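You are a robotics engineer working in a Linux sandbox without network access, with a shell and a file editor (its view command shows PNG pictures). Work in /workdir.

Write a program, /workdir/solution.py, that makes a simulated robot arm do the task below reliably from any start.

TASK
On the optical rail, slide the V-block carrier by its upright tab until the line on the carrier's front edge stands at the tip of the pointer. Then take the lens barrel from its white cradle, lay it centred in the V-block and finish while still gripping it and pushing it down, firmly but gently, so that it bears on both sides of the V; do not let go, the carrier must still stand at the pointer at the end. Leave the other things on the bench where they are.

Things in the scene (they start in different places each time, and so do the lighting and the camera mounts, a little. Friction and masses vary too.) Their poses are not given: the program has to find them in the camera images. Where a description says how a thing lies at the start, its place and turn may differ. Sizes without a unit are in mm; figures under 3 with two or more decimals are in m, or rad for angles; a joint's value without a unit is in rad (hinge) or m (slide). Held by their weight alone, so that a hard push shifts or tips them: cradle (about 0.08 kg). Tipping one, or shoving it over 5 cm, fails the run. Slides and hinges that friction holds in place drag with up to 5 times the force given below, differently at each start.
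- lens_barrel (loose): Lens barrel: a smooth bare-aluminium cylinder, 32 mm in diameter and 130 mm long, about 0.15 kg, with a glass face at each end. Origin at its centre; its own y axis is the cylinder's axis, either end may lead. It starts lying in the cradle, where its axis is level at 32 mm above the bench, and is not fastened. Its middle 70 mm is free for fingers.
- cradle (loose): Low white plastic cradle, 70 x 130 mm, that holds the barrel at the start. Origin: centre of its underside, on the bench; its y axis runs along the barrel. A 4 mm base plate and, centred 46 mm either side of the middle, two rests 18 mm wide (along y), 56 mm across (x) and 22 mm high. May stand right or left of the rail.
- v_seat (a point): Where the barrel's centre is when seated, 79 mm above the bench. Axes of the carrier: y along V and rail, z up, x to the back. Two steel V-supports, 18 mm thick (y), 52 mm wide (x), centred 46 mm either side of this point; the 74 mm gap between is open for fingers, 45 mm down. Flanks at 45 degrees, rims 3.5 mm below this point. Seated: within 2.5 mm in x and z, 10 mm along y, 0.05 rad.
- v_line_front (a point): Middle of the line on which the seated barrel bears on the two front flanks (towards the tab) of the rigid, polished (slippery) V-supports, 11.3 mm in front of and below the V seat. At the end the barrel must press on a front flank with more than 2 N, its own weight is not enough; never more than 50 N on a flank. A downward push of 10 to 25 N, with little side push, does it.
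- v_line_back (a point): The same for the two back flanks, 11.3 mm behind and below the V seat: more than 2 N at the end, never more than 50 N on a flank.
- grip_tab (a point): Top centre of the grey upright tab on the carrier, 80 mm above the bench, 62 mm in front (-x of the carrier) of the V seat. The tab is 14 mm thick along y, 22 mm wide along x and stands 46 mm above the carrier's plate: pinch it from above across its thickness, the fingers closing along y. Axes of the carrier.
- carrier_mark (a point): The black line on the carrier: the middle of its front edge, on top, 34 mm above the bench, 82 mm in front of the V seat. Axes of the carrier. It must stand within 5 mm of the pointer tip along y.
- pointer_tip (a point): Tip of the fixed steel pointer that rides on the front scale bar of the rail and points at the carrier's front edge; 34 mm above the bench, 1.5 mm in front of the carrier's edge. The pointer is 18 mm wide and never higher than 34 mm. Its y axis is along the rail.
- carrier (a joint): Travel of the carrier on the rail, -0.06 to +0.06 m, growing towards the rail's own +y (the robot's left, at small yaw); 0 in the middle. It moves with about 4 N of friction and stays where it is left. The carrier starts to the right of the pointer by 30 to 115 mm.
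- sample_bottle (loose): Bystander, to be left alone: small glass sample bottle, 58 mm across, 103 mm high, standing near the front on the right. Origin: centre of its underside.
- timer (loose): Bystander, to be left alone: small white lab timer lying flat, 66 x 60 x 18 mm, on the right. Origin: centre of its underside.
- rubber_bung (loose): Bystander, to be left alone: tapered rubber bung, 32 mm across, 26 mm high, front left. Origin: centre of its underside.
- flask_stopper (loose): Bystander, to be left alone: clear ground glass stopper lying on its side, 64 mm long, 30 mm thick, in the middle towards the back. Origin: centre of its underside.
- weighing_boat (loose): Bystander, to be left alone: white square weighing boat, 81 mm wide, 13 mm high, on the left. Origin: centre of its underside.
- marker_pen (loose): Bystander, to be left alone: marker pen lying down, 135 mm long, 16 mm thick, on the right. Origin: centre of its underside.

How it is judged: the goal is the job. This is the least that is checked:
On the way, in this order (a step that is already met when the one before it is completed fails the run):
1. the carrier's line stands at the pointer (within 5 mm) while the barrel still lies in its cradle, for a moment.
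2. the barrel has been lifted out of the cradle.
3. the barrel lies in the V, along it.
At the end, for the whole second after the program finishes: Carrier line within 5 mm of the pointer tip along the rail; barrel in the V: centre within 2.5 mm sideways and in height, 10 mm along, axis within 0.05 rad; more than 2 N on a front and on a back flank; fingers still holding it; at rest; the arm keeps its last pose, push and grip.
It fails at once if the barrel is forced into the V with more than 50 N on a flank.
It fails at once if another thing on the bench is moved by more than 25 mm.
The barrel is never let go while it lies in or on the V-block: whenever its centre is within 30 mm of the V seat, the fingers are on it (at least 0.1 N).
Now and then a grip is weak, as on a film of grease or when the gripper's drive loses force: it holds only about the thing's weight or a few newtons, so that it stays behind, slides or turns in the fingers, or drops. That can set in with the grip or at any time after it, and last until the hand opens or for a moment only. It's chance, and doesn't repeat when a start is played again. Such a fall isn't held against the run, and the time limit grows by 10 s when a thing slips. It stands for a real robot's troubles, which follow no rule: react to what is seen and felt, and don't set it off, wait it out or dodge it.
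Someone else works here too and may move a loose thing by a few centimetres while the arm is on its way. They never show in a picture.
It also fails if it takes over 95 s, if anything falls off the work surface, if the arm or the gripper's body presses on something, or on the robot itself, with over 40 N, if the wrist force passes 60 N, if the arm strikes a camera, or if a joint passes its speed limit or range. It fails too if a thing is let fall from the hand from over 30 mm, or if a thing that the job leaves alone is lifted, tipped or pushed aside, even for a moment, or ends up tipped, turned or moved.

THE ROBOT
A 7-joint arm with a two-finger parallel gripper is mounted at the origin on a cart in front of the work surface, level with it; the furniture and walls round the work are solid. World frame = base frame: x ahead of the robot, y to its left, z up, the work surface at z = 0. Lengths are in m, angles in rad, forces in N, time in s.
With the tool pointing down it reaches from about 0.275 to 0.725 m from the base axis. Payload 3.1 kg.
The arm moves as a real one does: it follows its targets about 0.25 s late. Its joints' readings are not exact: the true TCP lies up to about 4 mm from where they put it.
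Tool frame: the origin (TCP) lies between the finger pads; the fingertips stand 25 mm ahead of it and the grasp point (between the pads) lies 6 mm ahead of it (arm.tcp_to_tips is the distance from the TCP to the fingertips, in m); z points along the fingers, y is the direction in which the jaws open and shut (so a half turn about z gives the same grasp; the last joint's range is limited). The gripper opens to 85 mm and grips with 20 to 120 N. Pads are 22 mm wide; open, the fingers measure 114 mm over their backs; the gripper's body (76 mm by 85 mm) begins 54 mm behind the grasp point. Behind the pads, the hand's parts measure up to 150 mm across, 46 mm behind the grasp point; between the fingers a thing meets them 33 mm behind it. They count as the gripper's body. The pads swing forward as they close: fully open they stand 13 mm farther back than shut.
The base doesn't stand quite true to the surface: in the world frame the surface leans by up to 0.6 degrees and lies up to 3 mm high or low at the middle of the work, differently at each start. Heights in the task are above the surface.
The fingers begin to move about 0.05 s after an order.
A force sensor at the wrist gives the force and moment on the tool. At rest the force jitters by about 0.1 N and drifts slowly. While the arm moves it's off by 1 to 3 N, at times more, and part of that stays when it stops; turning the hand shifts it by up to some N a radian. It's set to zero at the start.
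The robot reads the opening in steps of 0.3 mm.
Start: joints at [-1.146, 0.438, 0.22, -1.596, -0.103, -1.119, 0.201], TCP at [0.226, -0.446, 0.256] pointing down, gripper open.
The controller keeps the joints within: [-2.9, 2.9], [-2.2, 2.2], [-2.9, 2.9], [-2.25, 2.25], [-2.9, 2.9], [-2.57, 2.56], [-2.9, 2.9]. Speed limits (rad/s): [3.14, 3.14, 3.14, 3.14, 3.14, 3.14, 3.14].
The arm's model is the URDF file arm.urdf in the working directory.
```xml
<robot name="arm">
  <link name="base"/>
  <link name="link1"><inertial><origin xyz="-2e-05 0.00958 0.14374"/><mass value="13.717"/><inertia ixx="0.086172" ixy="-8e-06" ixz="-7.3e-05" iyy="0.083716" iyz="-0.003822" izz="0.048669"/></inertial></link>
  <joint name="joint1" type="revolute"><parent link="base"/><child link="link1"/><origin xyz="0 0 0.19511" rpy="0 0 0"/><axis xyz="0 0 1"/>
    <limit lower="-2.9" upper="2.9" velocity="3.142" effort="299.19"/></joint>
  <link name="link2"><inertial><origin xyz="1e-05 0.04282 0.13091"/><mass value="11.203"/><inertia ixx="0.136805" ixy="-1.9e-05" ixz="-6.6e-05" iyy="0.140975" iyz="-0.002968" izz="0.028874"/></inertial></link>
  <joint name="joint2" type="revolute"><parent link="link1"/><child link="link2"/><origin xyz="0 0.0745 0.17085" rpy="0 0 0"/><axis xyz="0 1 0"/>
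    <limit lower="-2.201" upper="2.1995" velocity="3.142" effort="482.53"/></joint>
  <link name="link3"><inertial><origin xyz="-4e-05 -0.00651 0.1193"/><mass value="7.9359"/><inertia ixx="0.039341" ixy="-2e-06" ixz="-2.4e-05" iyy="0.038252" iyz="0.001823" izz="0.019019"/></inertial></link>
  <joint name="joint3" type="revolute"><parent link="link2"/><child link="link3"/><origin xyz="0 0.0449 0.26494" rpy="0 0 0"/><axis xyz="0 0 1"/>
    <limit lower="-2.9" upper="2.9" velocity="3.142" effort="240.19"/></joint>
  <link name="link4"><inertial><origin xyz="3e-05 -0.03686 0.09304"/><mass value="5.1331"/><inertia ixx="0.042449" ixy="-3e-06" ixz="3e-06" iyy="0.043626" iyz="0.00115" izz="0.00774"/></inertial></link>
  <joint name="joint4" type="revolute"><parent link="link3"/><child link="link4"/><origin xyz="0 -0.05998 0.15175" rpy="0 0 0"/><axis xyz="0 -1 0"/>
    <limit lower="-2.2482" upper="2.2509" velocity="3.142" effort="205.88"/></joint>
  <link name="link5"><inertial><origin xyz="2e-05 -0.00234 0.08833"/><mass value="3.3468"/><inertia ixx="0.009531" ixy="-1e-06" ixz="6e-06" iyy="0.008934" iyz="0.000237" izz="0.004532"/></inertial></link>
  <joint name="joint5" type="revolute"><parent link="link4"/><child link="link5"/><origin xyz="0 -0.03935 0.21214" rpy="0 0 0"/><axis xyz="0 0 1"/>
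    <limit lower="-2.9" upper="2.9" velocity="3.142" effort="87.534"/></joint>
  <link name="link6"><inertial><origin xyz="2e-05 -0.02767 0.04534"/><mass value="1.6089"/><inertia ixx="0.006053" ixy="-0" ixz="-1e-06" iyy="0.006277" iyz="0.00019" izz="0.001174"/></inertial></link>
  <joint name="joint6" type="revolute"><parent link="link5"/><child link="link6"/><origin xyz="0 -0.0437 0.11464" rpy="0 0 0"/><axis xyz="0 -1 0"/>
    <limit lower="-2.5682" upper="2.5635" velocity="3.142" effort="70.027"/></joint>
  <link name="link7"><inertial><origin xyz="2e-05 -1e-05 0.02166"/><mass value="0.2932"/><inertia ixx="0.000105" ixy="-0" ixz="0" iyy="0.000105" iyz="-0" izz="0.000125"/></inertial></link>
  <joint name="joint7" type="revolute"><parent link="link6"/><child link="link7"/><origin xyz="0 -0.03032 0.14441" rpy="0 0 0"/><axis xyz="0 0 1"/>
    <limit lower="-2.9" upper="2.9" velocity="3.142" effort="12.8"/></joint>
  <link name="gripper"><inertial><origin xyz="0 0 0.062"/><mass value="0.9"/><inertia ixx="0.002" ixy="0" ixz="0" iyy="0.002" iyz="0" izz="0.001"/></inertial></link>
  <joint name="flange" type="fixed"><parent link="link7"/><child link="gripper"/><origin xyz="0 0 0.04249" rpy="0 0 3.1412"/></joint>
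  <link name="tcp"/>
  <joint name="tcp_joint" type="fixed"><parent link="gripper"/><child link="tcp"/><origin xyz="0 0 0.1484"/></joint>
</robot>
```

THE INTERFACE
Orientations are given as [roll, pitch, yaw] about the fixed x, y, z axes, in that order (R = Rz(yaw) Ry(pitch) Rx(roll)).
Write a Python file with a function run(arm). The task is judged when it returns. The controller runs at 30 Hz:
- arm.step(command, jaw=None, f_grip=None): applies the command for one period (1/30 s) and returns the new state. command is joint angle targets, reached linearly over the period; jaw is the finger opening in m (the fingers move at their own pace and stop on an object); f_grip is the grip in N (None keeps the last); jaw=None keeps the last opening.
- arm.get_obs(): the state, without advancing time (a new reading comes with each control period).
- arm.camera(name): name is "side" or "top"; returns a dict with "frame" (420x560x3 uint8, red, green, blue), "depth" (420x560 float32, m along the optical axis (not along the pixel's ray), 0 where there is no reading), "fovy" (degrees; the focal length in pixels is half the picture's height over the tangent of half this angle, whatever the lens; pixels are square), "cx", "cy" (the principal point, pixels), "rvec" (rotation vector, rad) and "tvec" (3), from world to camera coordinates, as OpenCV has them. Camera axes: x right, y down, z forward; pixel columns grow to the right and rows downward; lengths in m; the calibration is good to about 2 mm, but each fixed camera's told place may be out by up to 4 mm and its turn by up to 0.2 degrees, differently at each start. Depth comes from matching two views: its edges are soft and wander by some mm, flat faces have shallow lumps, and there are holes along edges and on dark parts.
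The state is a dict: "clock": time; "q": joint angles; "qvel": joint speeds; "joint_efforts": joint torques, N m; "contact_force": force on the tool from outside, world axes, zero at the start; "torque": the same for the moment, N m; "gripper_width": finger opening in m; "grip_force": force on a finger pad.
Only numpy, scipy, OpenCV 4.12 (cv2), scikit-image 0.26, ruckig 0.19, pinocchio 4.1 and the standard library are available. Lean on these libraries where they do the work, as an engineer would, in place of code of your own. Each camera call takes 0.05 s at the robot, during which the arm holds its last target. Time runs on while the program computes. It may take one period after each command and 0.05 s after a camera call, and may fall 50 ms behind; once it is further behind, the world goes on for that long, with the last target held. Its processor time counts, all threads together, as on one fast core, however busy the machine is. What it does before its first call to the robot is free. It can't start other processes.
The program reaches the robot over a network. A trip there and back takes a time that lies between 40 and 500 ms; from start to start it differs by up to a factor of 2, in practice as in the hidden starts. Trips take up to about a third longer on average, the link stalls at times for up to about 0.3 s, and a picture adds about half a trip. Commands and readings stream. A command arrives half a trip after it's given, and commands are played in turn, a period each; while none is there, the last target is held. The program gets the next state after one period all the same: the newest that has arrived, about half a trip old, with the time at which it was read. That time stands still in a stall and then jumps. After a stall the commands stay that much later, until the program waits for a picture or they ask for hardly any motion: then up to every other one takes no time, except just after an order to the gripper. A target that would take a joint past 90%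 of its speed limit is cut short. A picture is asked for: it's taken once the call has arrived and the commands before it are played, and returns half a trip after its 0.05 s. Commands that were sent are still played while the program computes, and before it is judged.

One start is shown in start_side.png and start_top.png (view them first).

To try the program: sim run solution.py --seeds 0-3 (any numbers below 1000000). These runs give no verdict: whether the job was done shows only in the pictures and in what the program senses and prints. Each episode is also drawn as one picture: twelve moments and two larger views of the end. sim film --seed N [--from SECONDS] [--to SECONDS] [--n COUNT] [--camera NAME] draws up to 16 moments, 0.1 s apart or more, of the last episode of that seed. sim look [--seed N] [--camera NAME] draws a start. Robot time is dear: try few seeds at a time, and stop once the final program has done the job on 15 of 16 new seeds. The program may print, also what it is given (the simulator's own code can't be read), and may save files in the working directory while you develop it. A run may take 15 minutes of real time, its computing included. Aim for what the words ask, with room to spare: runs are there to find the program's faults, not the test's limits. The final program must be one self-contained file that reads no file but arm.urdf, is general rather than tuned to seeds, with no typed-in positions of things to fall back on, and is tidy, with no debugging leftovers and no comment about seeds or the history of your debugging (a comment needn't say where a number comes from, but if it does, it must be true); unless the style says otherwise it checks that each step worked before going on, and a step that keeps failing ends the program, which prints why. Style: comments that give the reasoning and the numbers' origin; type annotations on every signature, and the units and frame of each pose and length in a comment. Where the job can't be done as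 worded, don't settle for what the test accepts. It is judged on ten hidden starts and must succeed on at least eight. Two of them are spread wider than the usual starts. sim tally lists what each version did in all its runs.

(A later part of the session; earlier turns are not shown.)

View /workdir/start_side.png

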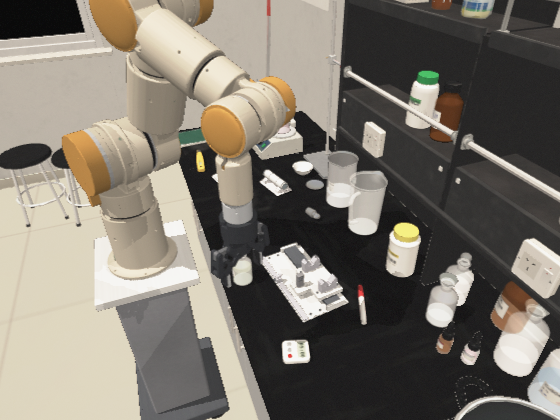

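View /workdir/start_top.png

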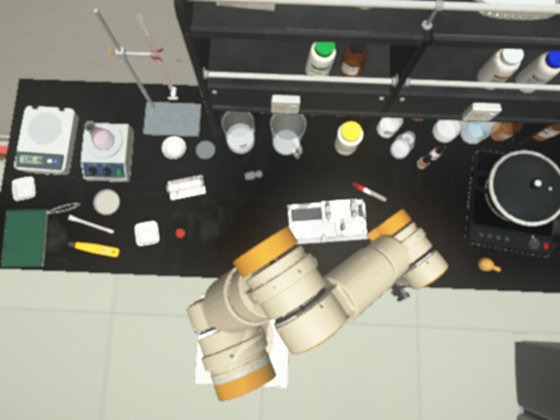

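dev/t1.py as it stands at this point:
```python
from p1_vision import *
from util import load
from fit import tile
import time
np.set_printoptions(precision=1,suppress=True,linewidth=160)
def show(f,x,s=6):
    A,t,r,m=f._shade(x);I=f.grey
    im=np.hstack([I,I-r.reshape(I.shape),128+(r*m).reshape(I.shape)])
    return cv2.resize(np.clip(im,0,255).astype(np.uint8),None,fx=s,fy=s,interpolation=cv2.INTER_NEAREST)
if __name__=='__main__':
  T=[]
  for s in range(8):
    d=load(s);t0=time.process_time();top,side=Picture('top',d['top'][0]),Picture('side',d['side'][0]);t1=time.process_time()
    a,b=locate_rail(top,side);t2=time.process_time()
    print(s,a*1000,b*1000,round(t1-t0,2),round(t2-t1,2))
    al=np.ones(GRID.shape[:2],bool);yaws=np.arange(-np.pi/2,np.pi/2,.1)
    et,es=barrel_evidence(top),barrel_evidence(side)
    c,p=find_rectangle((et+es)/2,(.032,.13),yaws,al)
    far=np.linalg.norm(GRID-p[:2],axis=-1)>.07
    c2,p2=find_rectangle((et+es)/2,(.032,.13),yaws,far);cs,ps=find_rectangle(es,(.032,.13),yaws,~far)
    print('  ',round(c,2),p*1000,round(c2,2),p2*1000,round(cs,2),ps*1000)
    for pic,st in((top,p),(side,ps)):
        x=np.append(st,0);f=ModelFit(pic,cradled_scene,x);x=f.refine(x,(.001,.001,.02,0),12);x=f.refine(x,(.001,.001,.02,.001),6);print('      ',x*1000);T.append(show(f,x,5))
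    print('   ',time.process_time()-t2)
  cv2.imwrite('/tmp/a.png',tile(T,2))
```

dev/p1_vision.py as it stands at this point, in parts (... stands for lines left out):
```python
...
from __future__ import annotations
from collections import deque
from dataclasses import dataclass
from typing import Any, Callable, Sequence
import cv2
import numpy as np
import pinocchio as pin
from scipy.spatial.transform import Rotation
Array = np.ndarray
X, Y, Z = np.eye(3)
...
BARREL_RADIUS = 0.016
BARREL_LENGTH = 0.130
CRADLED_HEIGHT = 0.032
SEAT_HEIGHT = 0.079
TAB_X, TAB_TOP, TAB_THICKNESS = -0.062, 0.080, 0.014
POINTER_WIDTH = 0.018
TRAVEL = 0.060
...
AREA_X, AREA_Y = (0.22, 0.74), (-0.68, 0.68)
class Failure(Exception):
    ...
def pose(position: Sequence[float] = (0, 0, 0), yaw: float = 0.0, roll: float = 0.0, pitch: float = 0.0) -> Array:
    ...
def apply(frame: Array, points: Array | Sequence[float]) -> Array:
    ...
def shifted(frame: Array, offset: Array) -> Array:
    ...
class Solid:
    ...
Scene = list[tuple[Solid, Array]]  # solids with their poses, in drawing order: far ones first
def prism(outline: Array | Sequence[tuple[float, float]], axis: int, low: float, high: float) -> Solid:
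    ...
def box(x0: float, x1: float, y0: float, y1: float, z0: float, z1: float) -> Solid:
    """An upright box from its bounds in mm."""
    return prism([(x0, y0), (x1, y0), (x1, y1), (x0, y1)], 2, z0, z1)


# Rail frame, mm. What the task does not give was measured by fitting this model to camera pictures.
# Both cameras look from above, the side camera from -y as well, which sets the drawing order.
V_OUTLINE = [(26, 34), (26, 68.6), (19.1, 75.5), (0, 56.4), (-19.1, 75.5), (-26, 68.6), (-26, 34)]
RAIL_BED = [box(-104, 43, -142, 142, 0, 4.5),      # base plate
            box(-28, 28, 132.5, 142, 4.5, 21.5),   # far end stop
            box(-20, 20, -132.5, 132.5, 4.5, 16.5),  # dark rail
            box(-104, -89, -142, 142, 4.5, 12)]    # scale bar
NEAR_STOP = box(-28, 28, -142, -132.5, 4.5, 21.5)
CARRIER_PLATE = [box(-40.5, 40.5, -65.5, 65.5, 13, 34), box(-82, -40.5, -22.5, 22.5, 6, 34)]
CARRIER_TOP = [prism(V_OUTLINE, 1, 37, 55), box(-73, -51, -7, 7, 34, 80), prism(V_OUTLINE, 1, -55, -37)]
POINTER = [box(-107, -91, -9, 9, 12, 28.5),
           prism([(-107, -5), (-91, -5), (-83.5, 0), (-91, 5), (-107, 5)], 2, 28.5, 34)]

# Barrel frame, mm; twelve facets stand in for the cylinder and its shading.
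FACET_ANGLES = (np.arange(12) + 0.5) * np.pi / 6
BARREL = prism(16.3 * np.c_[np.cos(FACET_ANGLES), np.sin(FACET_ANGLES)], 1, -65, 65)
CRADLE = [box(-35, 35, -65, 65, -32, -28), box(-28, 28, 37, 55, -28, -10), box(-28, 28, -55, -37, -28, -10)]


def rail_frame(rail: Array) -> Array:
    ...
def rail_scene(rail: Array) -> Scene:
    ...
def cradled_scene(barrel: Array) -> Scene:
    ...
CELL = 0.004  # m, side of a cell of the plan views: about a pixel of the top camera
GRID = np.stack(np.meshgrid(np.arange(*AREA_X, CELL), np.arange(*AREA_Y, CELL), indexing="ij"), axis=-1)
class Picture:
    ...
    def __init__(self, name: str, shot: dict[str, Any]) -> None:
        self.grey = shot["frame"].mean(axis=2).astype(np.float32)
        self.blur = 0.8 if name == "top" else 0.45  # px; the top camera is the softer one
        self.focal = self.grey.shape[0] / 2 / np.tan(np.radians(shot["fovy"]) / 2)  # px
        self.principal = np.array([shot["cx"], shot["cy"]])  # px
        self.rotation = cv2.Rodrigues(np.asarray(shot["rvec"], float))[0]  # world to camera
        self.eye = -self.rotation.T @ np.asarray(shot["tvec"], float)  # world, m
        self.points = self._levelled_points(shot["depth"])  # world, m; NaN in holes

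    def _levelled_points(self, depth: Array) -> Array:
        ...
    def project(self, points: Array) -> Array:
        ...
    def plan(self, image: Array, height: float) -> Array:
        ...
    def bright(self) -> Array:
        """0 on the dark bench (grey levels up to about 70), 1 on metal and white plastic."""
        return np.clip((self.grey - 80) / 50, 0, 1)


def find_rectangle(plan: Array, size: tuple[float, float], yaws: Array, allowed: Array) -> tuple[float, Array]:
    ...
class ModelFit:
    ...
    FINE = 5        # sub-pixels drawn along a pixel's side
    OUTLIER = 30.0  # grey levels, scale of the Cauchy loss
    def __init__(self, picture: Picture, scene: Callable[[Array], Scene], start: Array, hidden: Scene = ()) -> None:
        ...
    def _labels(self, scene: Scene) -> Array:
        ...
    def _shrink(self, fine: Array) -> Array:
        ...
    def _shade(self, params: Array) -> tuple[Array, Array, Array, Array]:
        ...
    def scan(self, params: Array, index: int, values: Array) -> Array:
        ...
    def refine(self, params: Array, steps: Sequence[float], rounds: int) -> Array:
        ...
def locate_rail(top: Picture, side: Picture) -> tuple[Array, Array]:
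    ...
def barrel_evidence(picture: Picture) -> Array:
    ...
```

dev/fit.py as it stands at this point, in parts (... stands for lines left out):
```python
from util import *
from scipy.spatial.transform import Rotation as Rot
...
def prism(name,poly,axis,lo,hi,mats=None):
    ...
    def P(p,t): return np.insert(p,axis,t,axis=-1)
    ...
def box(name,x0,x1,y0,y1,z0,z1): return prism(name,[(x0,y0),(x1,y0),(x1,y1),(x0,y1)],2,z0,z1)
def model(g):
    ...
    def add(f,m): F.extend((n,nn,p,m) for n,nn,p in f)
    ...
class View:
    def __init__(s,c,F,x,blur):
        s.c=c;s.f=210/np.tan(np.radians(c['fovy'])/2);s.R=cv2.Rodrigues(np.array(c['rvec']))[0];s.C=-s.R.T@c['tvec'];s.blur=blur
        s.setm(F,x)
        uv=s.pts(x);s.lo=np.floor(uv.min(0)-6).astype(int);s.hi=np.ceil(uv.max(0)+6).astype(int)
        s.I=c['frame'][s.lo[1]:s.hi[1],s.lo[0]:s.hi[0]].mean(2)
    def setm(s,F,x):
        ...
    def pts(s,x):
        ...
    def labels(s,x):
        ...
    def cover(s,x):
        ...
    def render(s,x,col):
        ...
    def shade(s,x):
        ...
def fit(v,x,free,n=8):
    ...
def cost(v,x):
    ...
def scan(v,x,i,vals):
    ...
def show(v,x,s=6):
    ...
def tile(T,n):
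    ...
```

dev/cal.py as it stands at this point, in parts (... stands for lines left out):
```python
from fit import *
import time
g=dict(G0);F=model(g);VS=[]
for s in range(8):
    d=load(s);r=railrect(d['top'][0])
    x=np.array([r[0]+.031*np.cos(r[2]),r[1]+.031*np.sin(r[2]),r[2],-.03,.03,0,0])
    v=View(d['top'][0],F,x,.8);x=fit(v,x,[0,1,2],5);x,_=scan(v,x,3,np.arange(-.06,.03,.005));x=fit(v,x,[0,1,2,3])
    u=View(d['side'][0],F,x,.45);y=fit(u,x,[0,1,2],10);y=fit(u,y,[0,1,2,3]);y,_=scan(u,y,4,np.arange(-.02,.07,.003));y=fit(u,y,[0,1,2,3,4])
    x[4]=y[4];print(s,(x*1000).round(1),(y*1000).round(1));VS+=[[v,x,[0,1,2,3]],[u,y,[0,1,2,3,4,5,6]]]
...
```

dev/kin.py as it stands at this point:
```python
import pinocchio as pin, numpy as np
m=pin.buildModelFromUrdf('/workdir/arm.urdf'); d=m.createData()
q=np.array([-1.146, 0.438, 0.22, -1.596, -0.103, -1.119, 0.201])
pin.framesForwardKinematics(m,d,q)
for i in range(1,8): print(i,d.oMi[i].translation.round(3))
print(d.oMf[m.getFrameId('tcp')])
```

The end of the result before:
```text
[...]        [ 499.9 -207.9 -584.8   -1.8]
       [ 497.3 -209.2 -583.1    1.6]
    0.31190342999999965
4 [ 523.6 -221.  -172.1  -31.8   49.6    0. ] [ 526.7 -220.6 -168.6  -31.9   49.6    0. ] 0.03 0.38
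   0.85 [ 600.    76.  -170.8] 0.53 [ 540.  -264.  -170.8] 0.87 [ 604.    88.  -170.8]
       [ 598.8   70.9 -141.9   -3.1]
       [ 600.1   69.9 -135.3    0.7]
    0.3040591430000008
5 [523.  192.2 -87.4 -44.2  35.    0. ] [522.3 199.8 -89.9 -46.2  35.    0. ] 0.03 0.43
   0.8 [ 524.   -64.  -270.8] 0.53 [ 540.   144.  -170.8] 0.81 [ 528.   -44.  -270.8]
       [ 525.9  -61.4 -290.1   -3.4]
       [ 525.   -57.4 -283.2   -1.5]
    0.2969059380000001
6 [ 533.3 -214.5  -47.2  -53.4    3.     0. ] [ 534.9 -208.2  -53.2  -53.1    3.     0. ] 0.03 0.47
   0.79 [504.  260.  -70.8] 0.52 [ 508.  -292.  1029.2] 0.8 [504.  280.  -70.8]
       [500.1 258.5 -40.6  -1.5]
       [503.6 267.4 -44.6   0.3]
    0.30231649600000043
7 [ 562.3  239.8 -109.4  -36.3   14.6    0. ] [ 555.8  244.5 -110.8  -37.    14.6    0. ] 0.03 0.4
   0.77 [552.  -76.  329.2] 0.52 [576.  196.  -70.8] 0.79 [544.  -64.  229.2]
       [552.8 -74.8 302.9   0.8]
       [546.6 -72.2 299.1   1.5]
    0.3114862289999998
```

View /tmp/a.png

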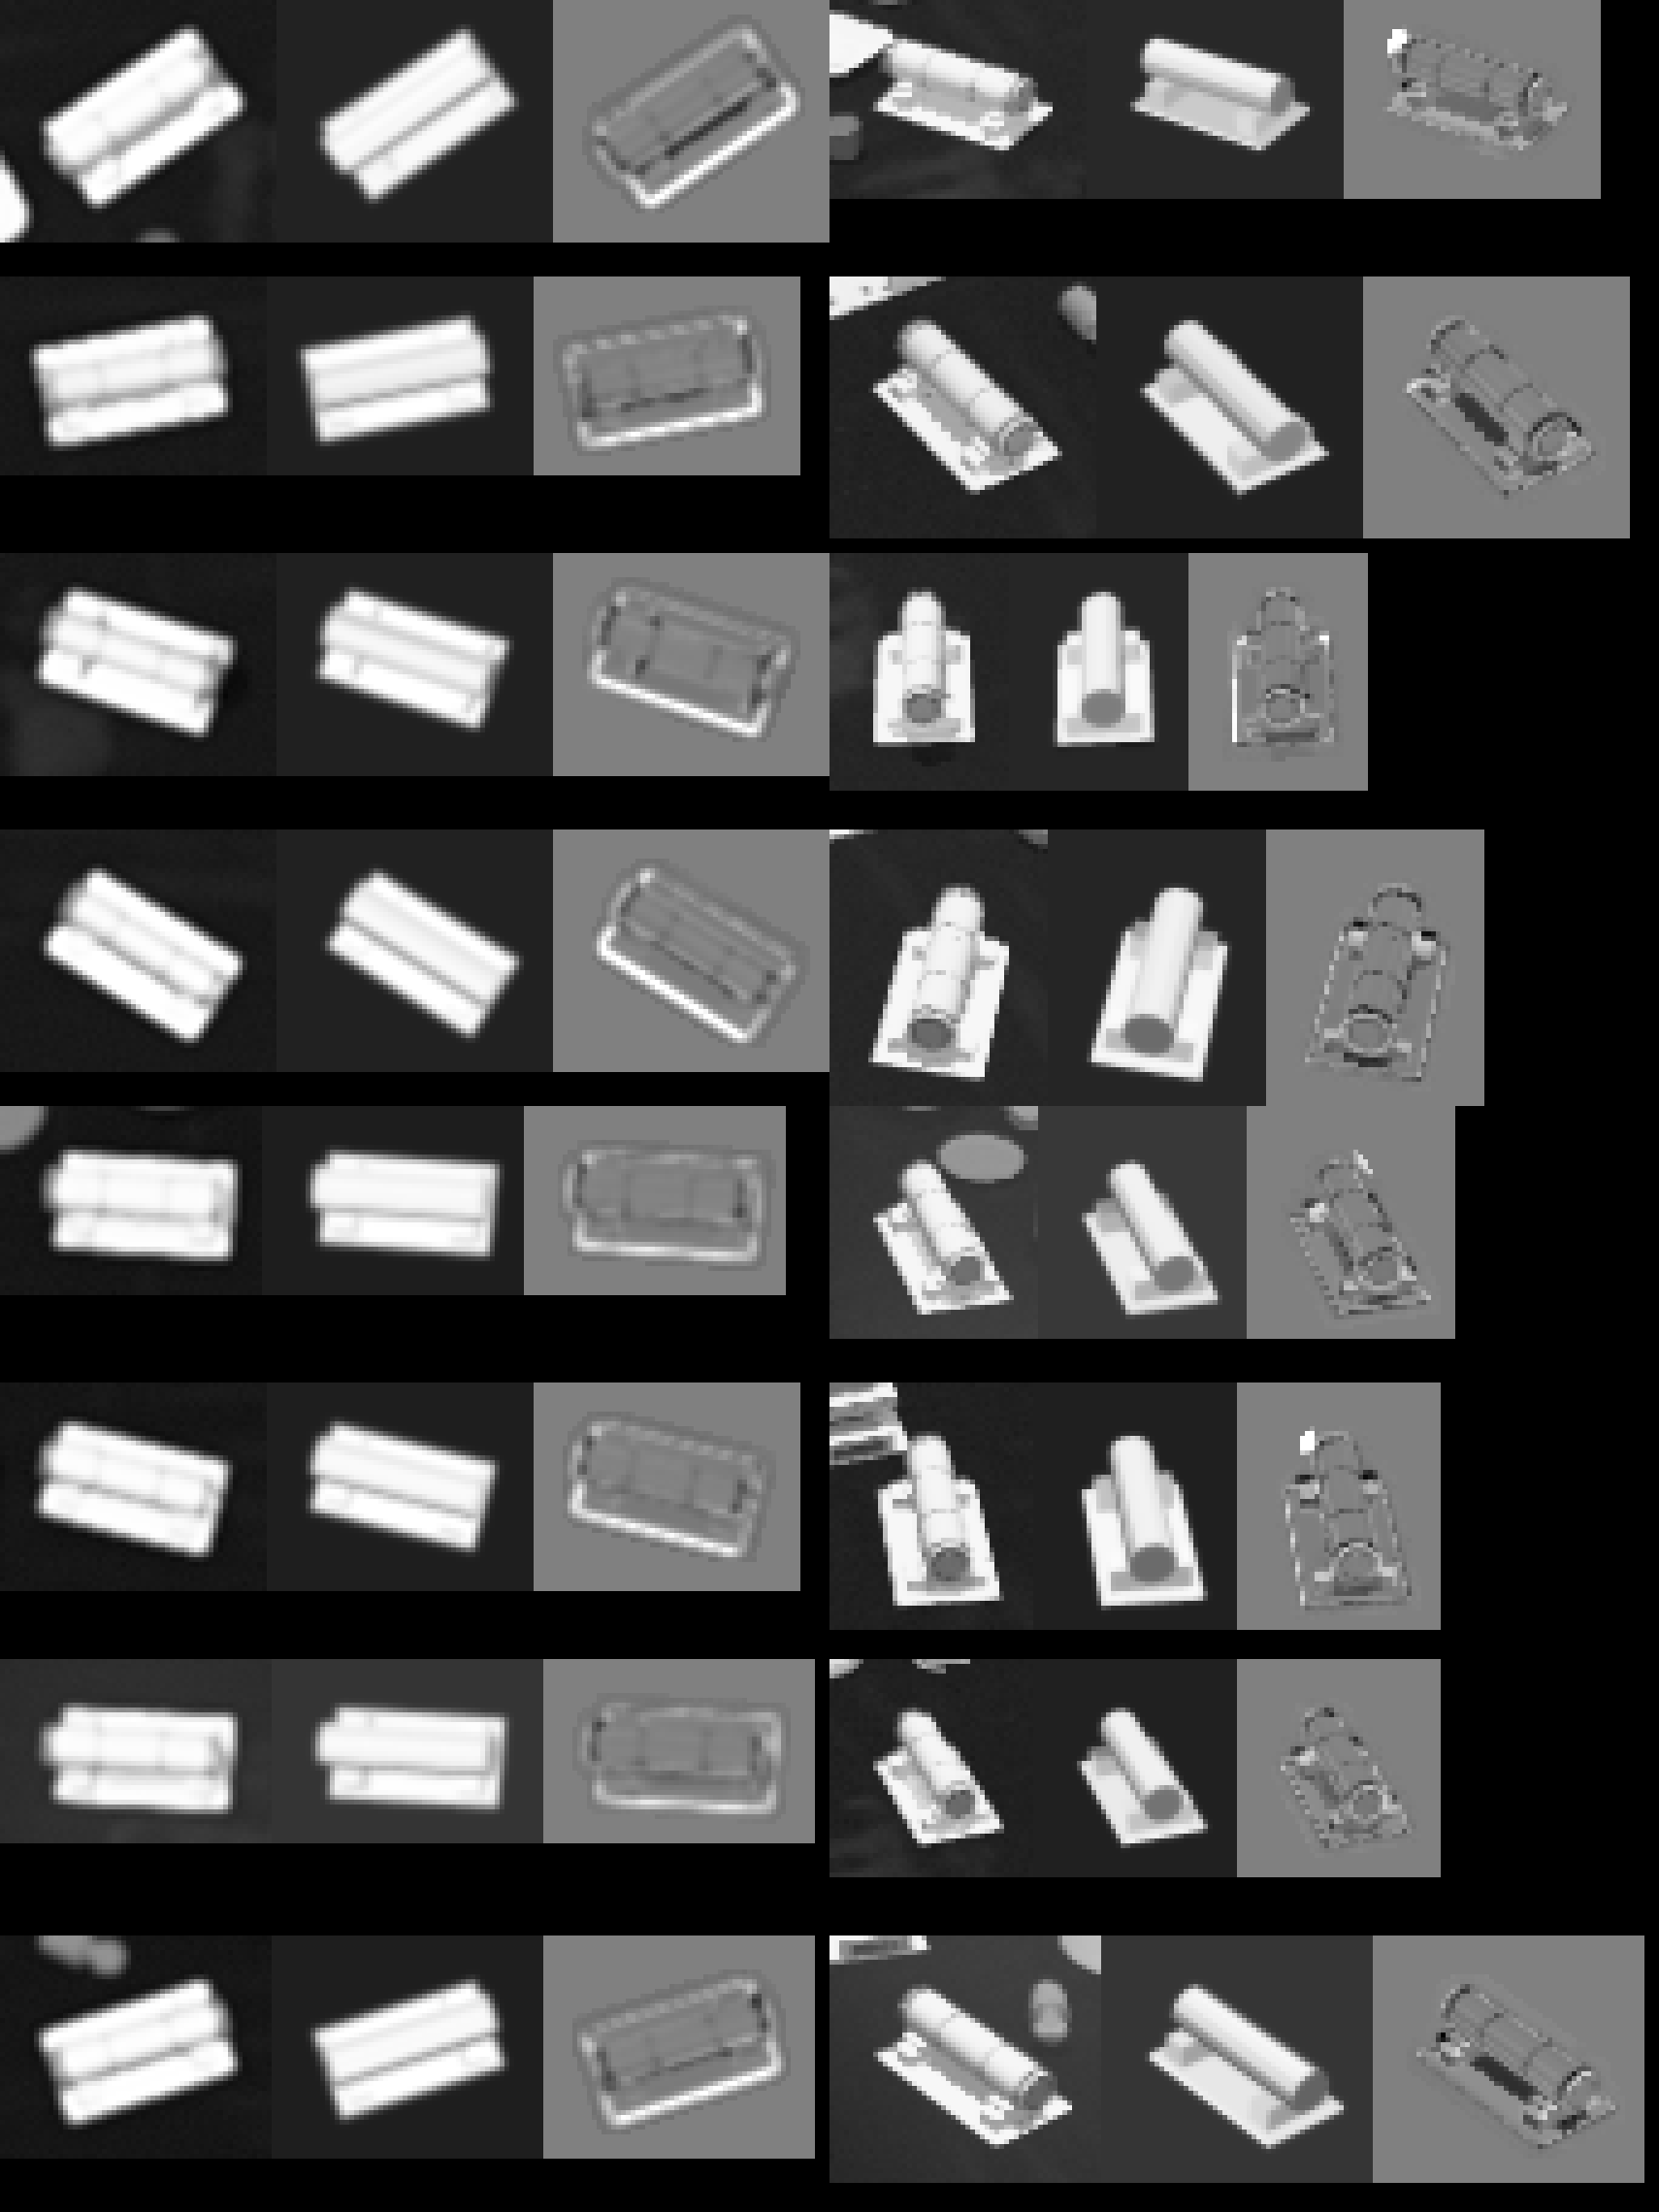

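```bash
cd /workdir/dev; export OMP_NUM_THREADS=1; cp cal.pkl cal0.pkl
sed -i "s/s.I=c\['frame'\]\[s.lo\[1\]:s.hi\[1\],s.lo\[0\]:s.hi\[0\]\].mean(2)/s.I=(255*(c['frame'][s.lo[1]:s.hi[1],s.lo[0]:s.hi[0]]\/255)**2.2).mean(2)/" fit.py
sed -i "s/^g=dict(G0);/g=pickle.load(open('cal0.pkl','rb'))[0];/" cal.py; python cal.py | tail -19
python - <<'E'
import re
s=open('p1_vision.py').read()
s=s.replace('''shot["frame"].mean(axis=2).astype(np.float32)''','''(255 * (shot["frame"] / 255) ** 2.2).mean(axis=2).astype(np.float32)  # linear light, as blur is''')
s=s.replace('''"""0 on the dark bench (grey levels up to about 70), 1 on metal and white plastic."""
        return np.clip((self.grey - 80) / 50, 0, 1)''','''"""0 on the dark bench (grey levels up to about 15), 1 on metal and white plastic."""
        return np.clip((self.grey - 20) / 40, 0, 1)''')
open('p1_vision.py','w').write(s)
E
python t1.py
```

View /tmp/a.png

```text
13 11018 0.1251306900700859
{'bx0': -101.89, 'bx1': 42.61, 'by': 140.24, 'bz': 3.52, 'sx1': -88.76, 'sz': 10.66, 'rx': 20.28, 'rz': 17.08, 'ex': 28.29, 'ey': 132.92, 'ez': 19.94, 'cx': 39.62, 'cy': 65.2, 'cz0': 7.11, 'ty': 21.58, 'px0': -106.19, 'px1': -90.42, 'pz0': 27.65, 'vx': 26, 'vz': 67.41, 'hy': 128.1, 'hx0': -74.2, 'hx1': -44.09, 'py': 9, 'ty0': 5.35, 'pw': 5.92, 'vr': 19.27, 'kx': 34}
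[ 509.7 -281.3 -195.3  -44.4   43.9    0.     0. ]
[ 503.9 -278.1 -196.7  -46.4   43.7    2.2    0.7]
[461.5 219.4 176.2 -46.   41.4   0.    0. ]
[465.6 209.2 175.4 -49.3  40.9  -3.5  12.2]
[ 598.5 -216.1 -166.7  -40.9   22.     0.     0. ]
[ 596.1 -210.7 -163.5  -43.4   23.     7.3   -1.5]
[570.8 127.7  33.6 -40.2  19.5   0.    0. ]
[570.8 124.7  28.8 -43.   20.2  -8.1  -4.4]
[ 522.8 -220.9 -170.2  -31.2   50.2    0.     0. ]
[ 527.  -219.8 -165.4  -33.4   49.3   -2.     8.2]
[522.2 192.5 -88.9 -44.   36.1   0.    0. ]
[ 5.224e+02  2.007e+02 -8.340e+01 -4.580e+01  3.600e+01  1.010e+01
  3.000e-01]
[ 532.8 -214.5  -49.7  -53.8    2.8    0.     0. ]
[ 535.  -207.1  -53.   -54.5    2.2    1.1    5.3]
[ 561.5  239.9 -112.8  -36.7   16.     0.     0. ]
[ 556.5  246.2 -108.7  -37.6   16.5    7.9   -6.6]
0 [ 509.2 -281.5 -197.5  -43.8   44.2    0. ] [ 503.2 -279.7 -199.3  -44.7   44.2    0. ] 0.04 0.49
   0.71 [452.  288.  529.2] 0.5 [ 520.  -328.  -270.8] 0.61 [448.  284.  529.2]
       [458.  287.4 610.9   0.1]
       [451.8 291.1 607.1  -2.1]
    0.319704007
1 [461.3 219.1 176.  -45.7  41.8   0. ] [465.5 208.1 176.9 -47.3  41.8   0. ] 0.05 0.49
   0.84 [456.  -84.  129.2] 0.45 [496.  176.  129.2] 0.84 [456.  -92.  129.2]
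       [453.7 -80.4 175.5  -0.7]
       [457.5 -93.6 176.8   1.5]
    0.30093251099999985
2 [ 598.  -216.7 -167.6  -40.5   22.     0. ] [ 595.1 -212.6 -167.5  -41.3   22.     0. ] 0.03 0.44
   0.8 [ 448.    84.  -370.8] 0.53 [ 612.  -260.  -170.8] 0.8 [ 448.    88.  -370.8]
       [ 452.3   84.4 -350.3    2.6]
       [ 448.8   90.9 -354.8   -1.6]
    0.27551460100000025
3 [570.6 126.9  33.4 -39.7  19.1   0. ] [570.3 124.   29.9 -41.3  19.1   0. ] 0.03 0.4
   0.84 [ 500.  -204.  -570.8] 0.47 [  548.     80.  -1570.8] 0.89 [ 504.  -196.  -570.8]
       [ 497.9 -208.3 -582.1    0.1]
       [ 497.  -210.1 -581.9    3.2]
    0.31138676200000015
4 [ 522.2 -221.5 -172.1  -30.5   50.3    0. ] [ 526.6 -221.1 -168.6  -31.4   50.3    0. ] 0.03 0.4
   0.85 [ 600.    76.  -170.8] 0.53 [ 540.  -264.  -170.8] 0.87 [ 604.    88.  -170.8]
       [ 597.2   69.  -139.7   -0.4]
       [ 599.1   70.5 -135.7   -1.6]
    0.3056249069999999
5 [521.9 191.8 -89.9 -43.6  36.1   0. ] [522.3 198.6 -90.6 -45.2  36.1   0. ] 0.03 0.42
   0.8 [ 524.   -60.  -270.8] 0.53 [ 540.   144.  -170.8] 0.82 [ 528.   -44.  -270.8]
       [ 523.7  -63.3 -289.4    0.1]
       [ 524.3  -58.4 -286.1   -0.1]
    0.30446587700000016
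6 [ 532.5 -214.5  -49.4  -53.2    3.3    0. ] [ 534.5 -208.5  -52.7  -52.8    3.3    0. ] 0.03 0.45
   0.79 [504.  260.  -70.8] 0.52 [ 508.  -292.  1029.2] 0.8 [504.  280.  -70.8]
       [498.9 256.7 -36.9   0.1]
       [502.8 266.9 -47.1   1.2]
    0.29484997699999926
7 [ 561.1  238.9 -111.8  -35.4   15.6    0. ] [ 555.6  243.2 -112.7  -35.8   15.6    0. ] 0.03 0.35
   0.77 [552.  -76.  329.2] 0.52 [576.  196.  -70.8] 0.79 [544.  -64.  229.2]
       [550.9 -72.5 307.   -2. ]
       [547.  -72.8 293.8   0.5]
    0.3092329789999999
```

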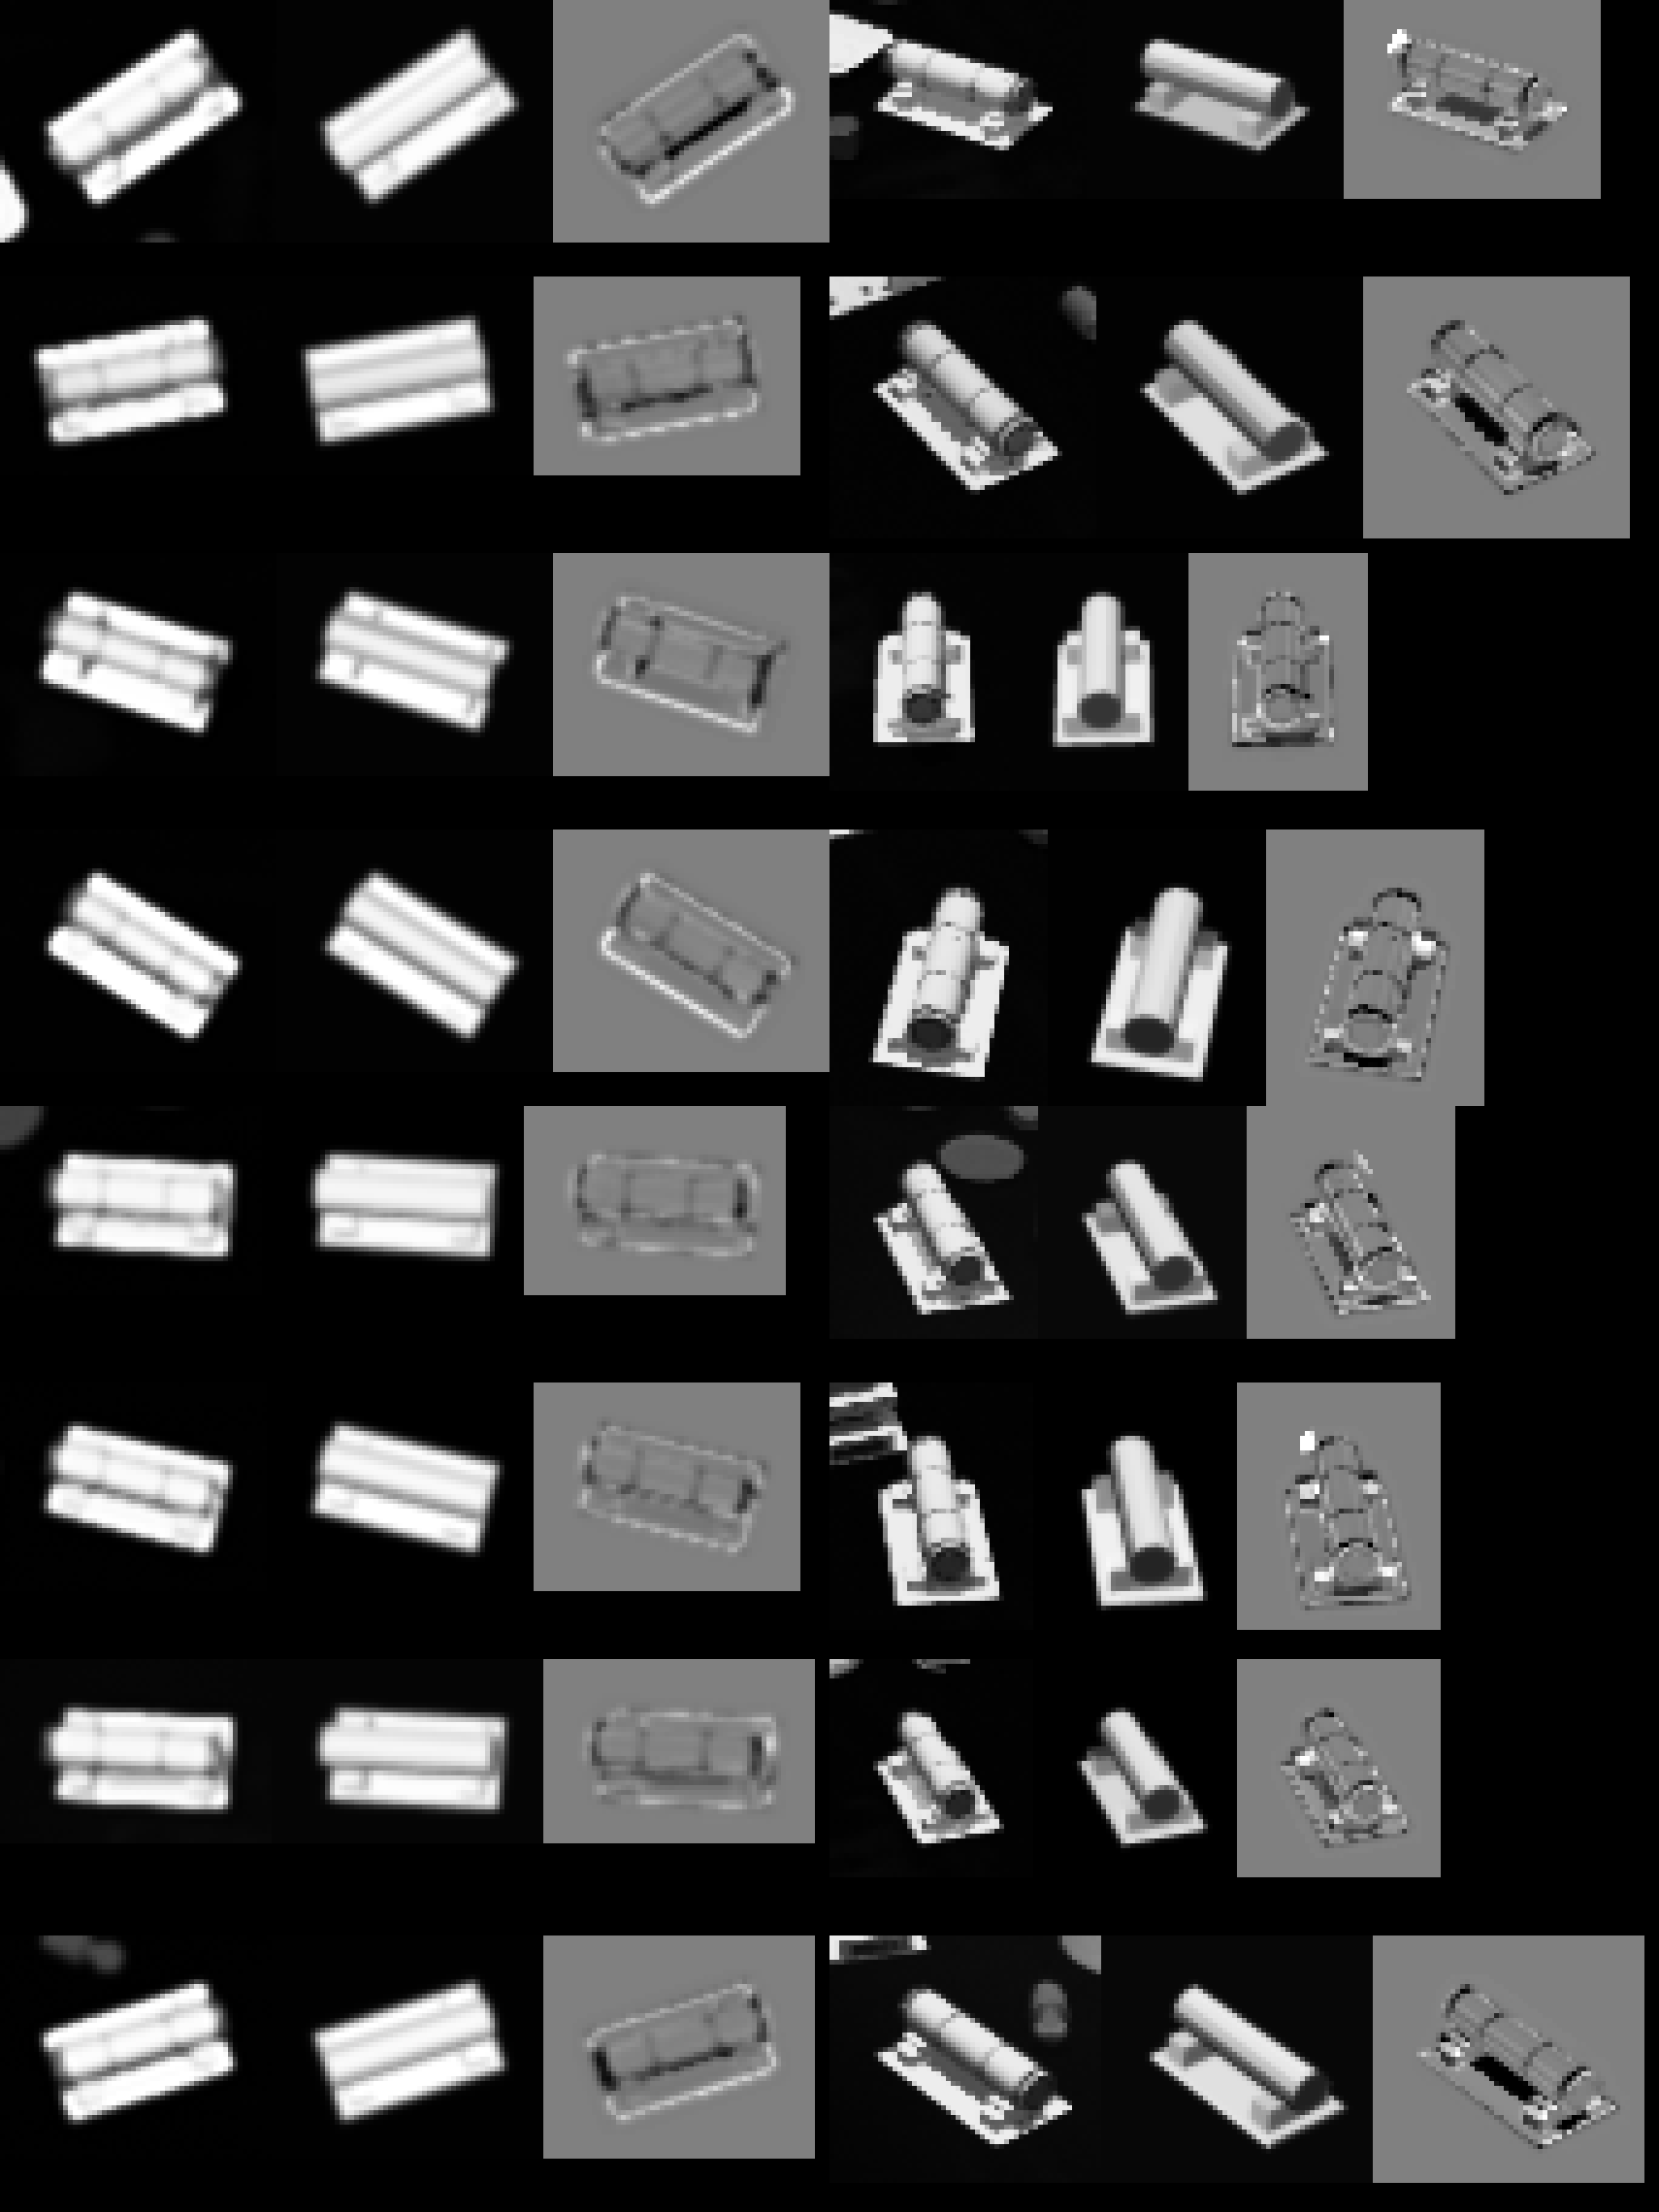

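```bash
cd /workdir/dev; python - <<'E'
s=open('p1_vision.py').read()
a=s.index('V_OUTLINE =');b=s.index('# Barrel frame, mm')
s=s[:a]+'''V_OUTLINE = [(26, 34), (26, 68), (19.1, 75.5), (0, 56.4), (-19.1, 75.5), (-26, 68), (-26, 34)]
RAIL_BED = [box(-102, 42.5, -140, 140, 0, 4),    # base plate
            box(-28, 28, 133, 140, 4, 20),       # far end stop
            box(-20, 20, -133, 133, 4, 17),      # dark rail
            box(-102, -89, -140, 140, 4, 11)]    # scale bar
NEAR_STOP = box(-28, 28, -140, -133, 4, 20)
CARRIER_PLATE = [box(-40, 40, -65, 65, 8, 34), box(-82, -40, -22, 22, 6, 34)]
CARRIER_TOP = [prism(V_OUTLINE, 1, 37, 55), box(-73, -51, -7, 7, 34, 80), prism(V_OUTLINE, 1, -55, -37)]
POINTER = [box(-106, -90.5, -9, 9, 11, 28),
           prism([(-106, -6), (-90.5, -6), (-83.5, 0), (-90.5, 6), (-106, 6)], 2, 28, 34)]

'''+s[b:]
open('p1_vision.py','w').write(s)
E
cat > p2_robot.py <<'E'


# ---------------------------------------------------------------------------------------------------
# The arm
# ---------------------------------------------------------------------------------------------------

PERIOD = 1 / 30  # s
TIPS = 0.025     # m from the TCP to the shut fingertips
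GRASP = 0.006    # m from the TCP to the grasp point


def hand_down(position: Array, yaw: float) -> Array:
    """Tool pose pointing down at a world position (m); at yaw 0 (rad) the jaws close along world y."""
    return pose(position, yaw, np.pi)


def smooth_steps(duration: float) -> Array:
    """Progress from 0 to 1 at each period of a minimum-jerk move of `duration` s; it peaks at 1.875 x the mean rate."""
    count = max(int(np.ceil(duration / PERIOD)), 1)
    time = np.arange(1, count + 1) / count
    return time ** 3 * (10 - 15 * time + 6 * time ** 2)


class Robot:
    """Streams tool poses to the arm and keeps its latest readings."""
    FREE_JOINTS = [0, 1, 3, 4, 5, 6]  # joint 3 keeps its angle, which keeps the elbow up and the solution unique

    def __init__(self, arm: Any) -> None:
        self.model = pin.buildModelFromUrdf("arm.urdf")
        self.data = self.model.createData()
        self.tcp_id = self.model.getFrameId("tcp")
        self.arm = arm
        self.state = arm.get_obs()
        self.joints = np.array(self.state["q"], float)  # last commanded, rad
        self.home = self.joints.copy()
        self.target = self.forward(self.joints)  # last commanded tool pose
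        self.jaw, self.grip = 0.085, 20.0  # commanded opening (m) and grip (N)
        self.readings: deque[Array] = deque([np.zeros(6)], maxlen=6)  # the last raw forces and moments
        self.bias = np.zeros(6)

    def forward(self, joints: Array) -> Array:
        """Tool pose at joint angles, rad."""
        pin.framesForwardKinematics(self.model, self.data, np.asarray(joints, float))
        return self.data.oMf[self.tcp_id].homogeneous.copy()

    def inverse(self, goal: Array, seed: Array) -> Array:
        """Joint angles (rad) near `seed` that give a tool pose."""
        joints = seed.copy()
        for _ in range(60):
            now = self.forward(joints)
            error = np.r_[goal[:3, 3] - now[:3, 3], pin.log3(goal[:3, :3] @ now[:3, :3].T)]
            if np.abs(error).max() < 1e-6:
                if np.all(joints > self.model.lowerPositionLimit + 0.02) \
                        and np.all(joints < self.model.upperPositionLimit - 0.02):
                    return joints
                break
            jacobian = pin.computeFrameJacobian(self.model, self.data, joints, self.tcp_id, pin.LOCAL_WORLD_ALIGNED)
            step = np.linalg.lstsq(jacobian[:, self.FREE_JOINTS], error, rcond=None)[0]
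            joints[self.FREE_JOINTS] += step * min(1.0, 0.3 / np.abs(step).max())
        raise Failure(f"the arm cannot reach {goal[:3, 3].round(3)}")

    @property
    def tcp(self) -> Array:
        """Tool pose by the joints' readings."""
        return self.forward(self.state["q"])

    @property
    def width(self) -> float:
        """Finger opening, m."""
        return float(self.state["gripper_width"])

    def wrench(self, samples: int = 2) -> Array:
        """Force (N) and moment (N m) on the tool since the last tare, world axes; mean of the last samples."""
        return np.mean(list(self.readings)[-samples:], axis=0) - self.bias

    def tare(self) -> None:
        """Take the present load as zero. Every move leaves an error of a few N, so this precedes each touch."""
        self.bias = np.mean(self.readings, axis=0)

    def _step(self) -> None:
        """Send the commanded joints and jaw for one period."""
        self.state = self.arm.step(self.joints, jaw=self.jaw, f_grip=self.grip)
        self.readings.append(np.r_[self.state["contact_force"], self.state["torque"]])

    def send(self, target: Array) -> None:
        """Command a tool pose for one period."""
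        self.joints, self.target = self.inverse(target, self.joints), target
        self._step()

    def wait(self, duration: float) -> None:
        """Hold the target for `duration` s."""
        for _ in range(round(duration / PERIOD)):
            self._step()

    def settle(self, tolerance: float = 0.0005) -> None:
        """Wait, for 1.5 s at most, until the lagging arm is within `tolerance` m of its target."""
        for _ in range(45):
            if np.linalg.norm(self.tcp[:3, 3] - self.target[:3, 3]) < tolerance:
                return
            self._step()

    def swing(self, joints: Array, stop: Callable[[], bool] = lambda: False) -> bool:
        """Free move in joint space, peaking at 1.5 rad/s (the hand's own turn at 2.3). False if `stop` cut it short."""
        start = self.joints
        duration = np.max(1.875 * np.abs(joints - start) / ([1.5] * 6 + [2.3]))
        for progress in smooth_steps(max(duration, 0.8)):
            self.joints = start + progress * (joints - start)
            self._step()
        self.target = self.forward(self.joints)
        return True

    def move(self, goal: Array, speed: float, stop: Callable[[], bool] = lambda: False) -> bool:
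        """Straight move to a tool pose, peaking at `speed` m/s. False if `stop` cut it short."""
        start = self.target
        shift = goal[:3, 3] - start[:3, 3]
        turn = pin.log3(goal[:3, :3] @ start[:3, :3].T)
        for progress in smooth_steps(max(1.875 * np.linalg.norm(shift) / speed, 1.875 * np.linalg.norm(turn), 0.3)):
            if stop():
                return False
            between = shifted(start, progress * shift)
            between[:3, :3] = pin.exp3(progress * turn) @ start[:3, :3]
            self.send(between)
        return True

    def look(self, name: str) -> Picture:
        """A picture from the "top" or the "side" camera."""
        return Picture(name, self.arm.camera(name))

    def stand_aside(self) -> None:
        """Swing out to the right of the cart, where the arm hides the bench from neither camera."""
        self.swing(np.r_[-1.75, self.home[1:]])
        self.settle(0.02)
E
cat > rec.py <<'E'


import pickle as _pk, time as _tm
class _Rec:
    def __init__(s,arm): s.a=arm;s.log=[];s.pics=[];s.tcp_to_tips=arm.tcp_to_tips
    def get_obs(s): return s.a.get_obs()
    def step(s,q,jaw=None,f_grip=None):
        o=s.a.step(q,jaw=jaw,f_grip=f_grip);s.log.append((np.array(q),jaw,f_grip,o));return o
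    def camera(s,n):
        c=s.a.camera(n);s.pics.append((n,len(s.log),c));return c
_run=run
def run(arm):
    r=_Rec(arm)
    try:_run(r)
    finally:
        n=f'data/r{_tm.time_ns()%10**7}.pkl';_pk.dump((r.log,r.pics),open(n,'wb'));print(n)
E
cat > e1.py <<'E'
def run(arm):
    r=Robot(arm);r.stand_aside();top,side=r.look('top'),r.look('side')
    a,b=locate_rail(top,side);print(a,b)
    B=rail_frame(a);B[0,3]=(a[0]+b[0])/2;ay=B[:3,1]
    P=hand_down(apply(B,(-.101,a[4],.019+TIPS)),a[2]);r.jaw=.044
    up=shifted(P,.16*Z);seed=r.home.copy();seed[0]=np.arctan2(P[1,3],P[0,3]);seed[6]=seed[0]-a[2]+.2
    r.swing(r.inverse(up,seed));r.move(shifted(P,.022*Z),.3);r.settle();r.wait(.2);r.tare();print('down',len(arm.log))
    r.move(P,.03,lambda:r.wrench()[2]>6);r.settle();r.wait(.2);r.tare();print('close',len(arm.log))
    while r.jaw>.012 and abs(r.wrench()[:3]@ay)<2: r.jaw-=.015*PERIOD;r.wait(PERIOD)
    w=r.width;sg=np.sign(r.wrench()[:3]@ay);print('touch',len(arm.log),w,sg);r.wait(.6)
    r.move(shifted(P,sg*ay*(w-.018)/2),.03);r.settle();r.jaw=0.0;r.wait(1.0);print('shut',len(arm.log),r.width,r.wrench())
    c=r.target
    for d in(.0005,-.0005,0): r.move(shifted(c,ay*d),.01);r.wait(.8);print(d,r.wrench().round(2),r.width,(r.tcp[:3,3]-c[:3,3])@ay)
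    yp=(r.tcp[:3,3]-B[:3,3])@ay;print('pointer',yp,a[4])
    r.jaw=.044;r.wait(.5);r.move(shifted(r.target,.07*Z),.2)
    T=hand_down(apply(B,(TAB_X,a[3]+yp-a[4],.058+TIPS)),a[2])
    r.move(shifted(T,.031*Z),.2);r.move(T,.06);r.settle();r.wait(.2);r.tare();print('tab',len(arm.log))
    while r.jaw>.008: r.jaw-=.03*PERIOD;r.wait(PERIOD)
    r.jaw=0.;r.grip=40;r.wait(.5);print('slide',len(arm.log),r.width,r.wrench())
    r.move(shifted(T,ay*(a[4]-a[3])),.06,lambda:np.linalg.norm(r.wrench()[:3])>40);r.wait(1);print(len(arm.log),r.wrench(),(r.tcp[:3,3]-B[:3,3])@ay)
    r.jaw=.044;r.wait(.5);r.move(shifted(r.target,.12*Z),.3);r.stand_aside();print(locate_rail(r.look('top'),r.look('side'))[0])
E
cat p1_vision.py p2_robot.py e1.py rec.py > x.py; cd ..; sim run dev/x.py --seeds 0-1
cat > dev/plot.py <<'E'
import sys,pickle,numpy as np,pinocchio as pin
np.set_printoptions(precision=2,suppress=True,linewidth=200,floatmode='fixed')
m=pin.buildModelFromUrdf('/workdir/arm.urdf');d=m.createData()
def fk(q): pin.framesForwardKinematics(m,d,q);return d.oMf[m.getFrameId('tcp')].translation*1000
log,_=pickle.load(open(sys.argv[1],'rb'));a,b,s=map(int,sys.argv[2:5])
for i in range(a,min(b,len(log)),s):
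    q,j,g,o=log[i];print(i,f"{o['clock']:.2f}",fk(q),fk(o['q'])-fk(q),f"j{j*1000:.1f} w{o['gripper_width']*1000:.1f} g{o['grip_force']:.1f}",o['contact_force'],o['torque'])
E
```

```text
seed 0: ran (29.51 s, 0.96 s of it while the program computed)
  peaks (forces smoothed over 0.04 s; joint_speed as a share of its limit): {'wrist_N': 42.63, 'joint_speed': 0.45}
  printed:
    [ 0.50960525 -0.28125499 -0.19736213 -0.04440192  0.04383163  0.        ] [ 0.5036918  -0.27820657 -0.19728527 -0.04642281  0.04383163  0.        ]
    down 133
    close 202
    touch 247 0.023142000000000003 1.0
    shut 349 0.01729 [ 2.2529981  22.88053105 24.13982387  5.04305183 -0.55957249  0.15732154]
    0.0005 [ 2.13 22.81 24.3   5.03 -0.55  0.18] 0.017556000000000002 0.00018509164428734957
    -0.0005 [ 2.23 22.8  24.47  5.03 -0.55  0.17] 0.017556000000000002 0.00018806231339559652
    0 [ 2.26 22.74 24.48  5.03 -0.55  0.18] 0.017556000000000002 0.00018968767328218333
    pointer 0.04659231399443834 0.04383162632115615
    tab 560
    slide 611 0.013300000000000001 [-1.21074439 -0.97216151  3.64150197  0.06751539  0.2197473   0.17236528]
    708 [ -7.55780708 -11.17661811  40.3222418   -1.62778111   1.35281447
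       0.46232987] 0.03436356452203092
    [ 0.50945734 -0.28117324 -0.19687224  0.03142031  0.04403025  0.        ]
    data/r3604211.pkl
seed 1: ran (32.06 s, 0.92 s of it while the program computed)
  peaks (forces smoothed over 0.04 s; joint_speed as a share of its limit): {'wrist_N': 35.76, 'joint_speed': 0.47}
  printed:
    [ 0.46150306  0.21959754  0.17741487 -0.04643831  0.04240416  0.        ] [ 0.46565281  0.20926184  0.17795124 -0.04869475  0.04240416  0.        ]
    down 179
    close 235
    touch 276 0.025802000000000002 -1.0
    shut 370 0.01729 [-0.2304097  -1.4573368   2.61763692 -0.31843127  0.04976331  0.07304726]
    0.0005 [-0.23 -1.61  2.51 -0.32  0.05  0.1 ] 0.01729 -0.00034177008299324913
    -0.0005 [-0.06 -3.39  3.89 -0.71  0.    0.09] 0.01729 -0.0003242644148035135
    0 [-0.79 -4.04  5.21 -0.86  0.18  0.07] 0.01729 -0.0003251046857920799
    pointer 0.03817805275814498 0.042404157443937045
    tab 582
    slide 633 0.013300000000000001 [-0.66843673 -2.28965815  5.29269895 -0.27663969  0.17396496  0.15098744]
    747 [-10.29533387  -6.33274578  33.58803698  -0.79055801   2.21415525
       0.2359574 ] 0.032312102225120355
    [0.46135911 0.21962944 0.1776291  0.03666937 0.04251581 0.        ]
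    data/r8650808.pkl
seed 0 drawn, picture: /workdir/pics/film_11_0.png
seed 1 drawn, picture: /workdir/pics/film_11_1.png
2 run
```

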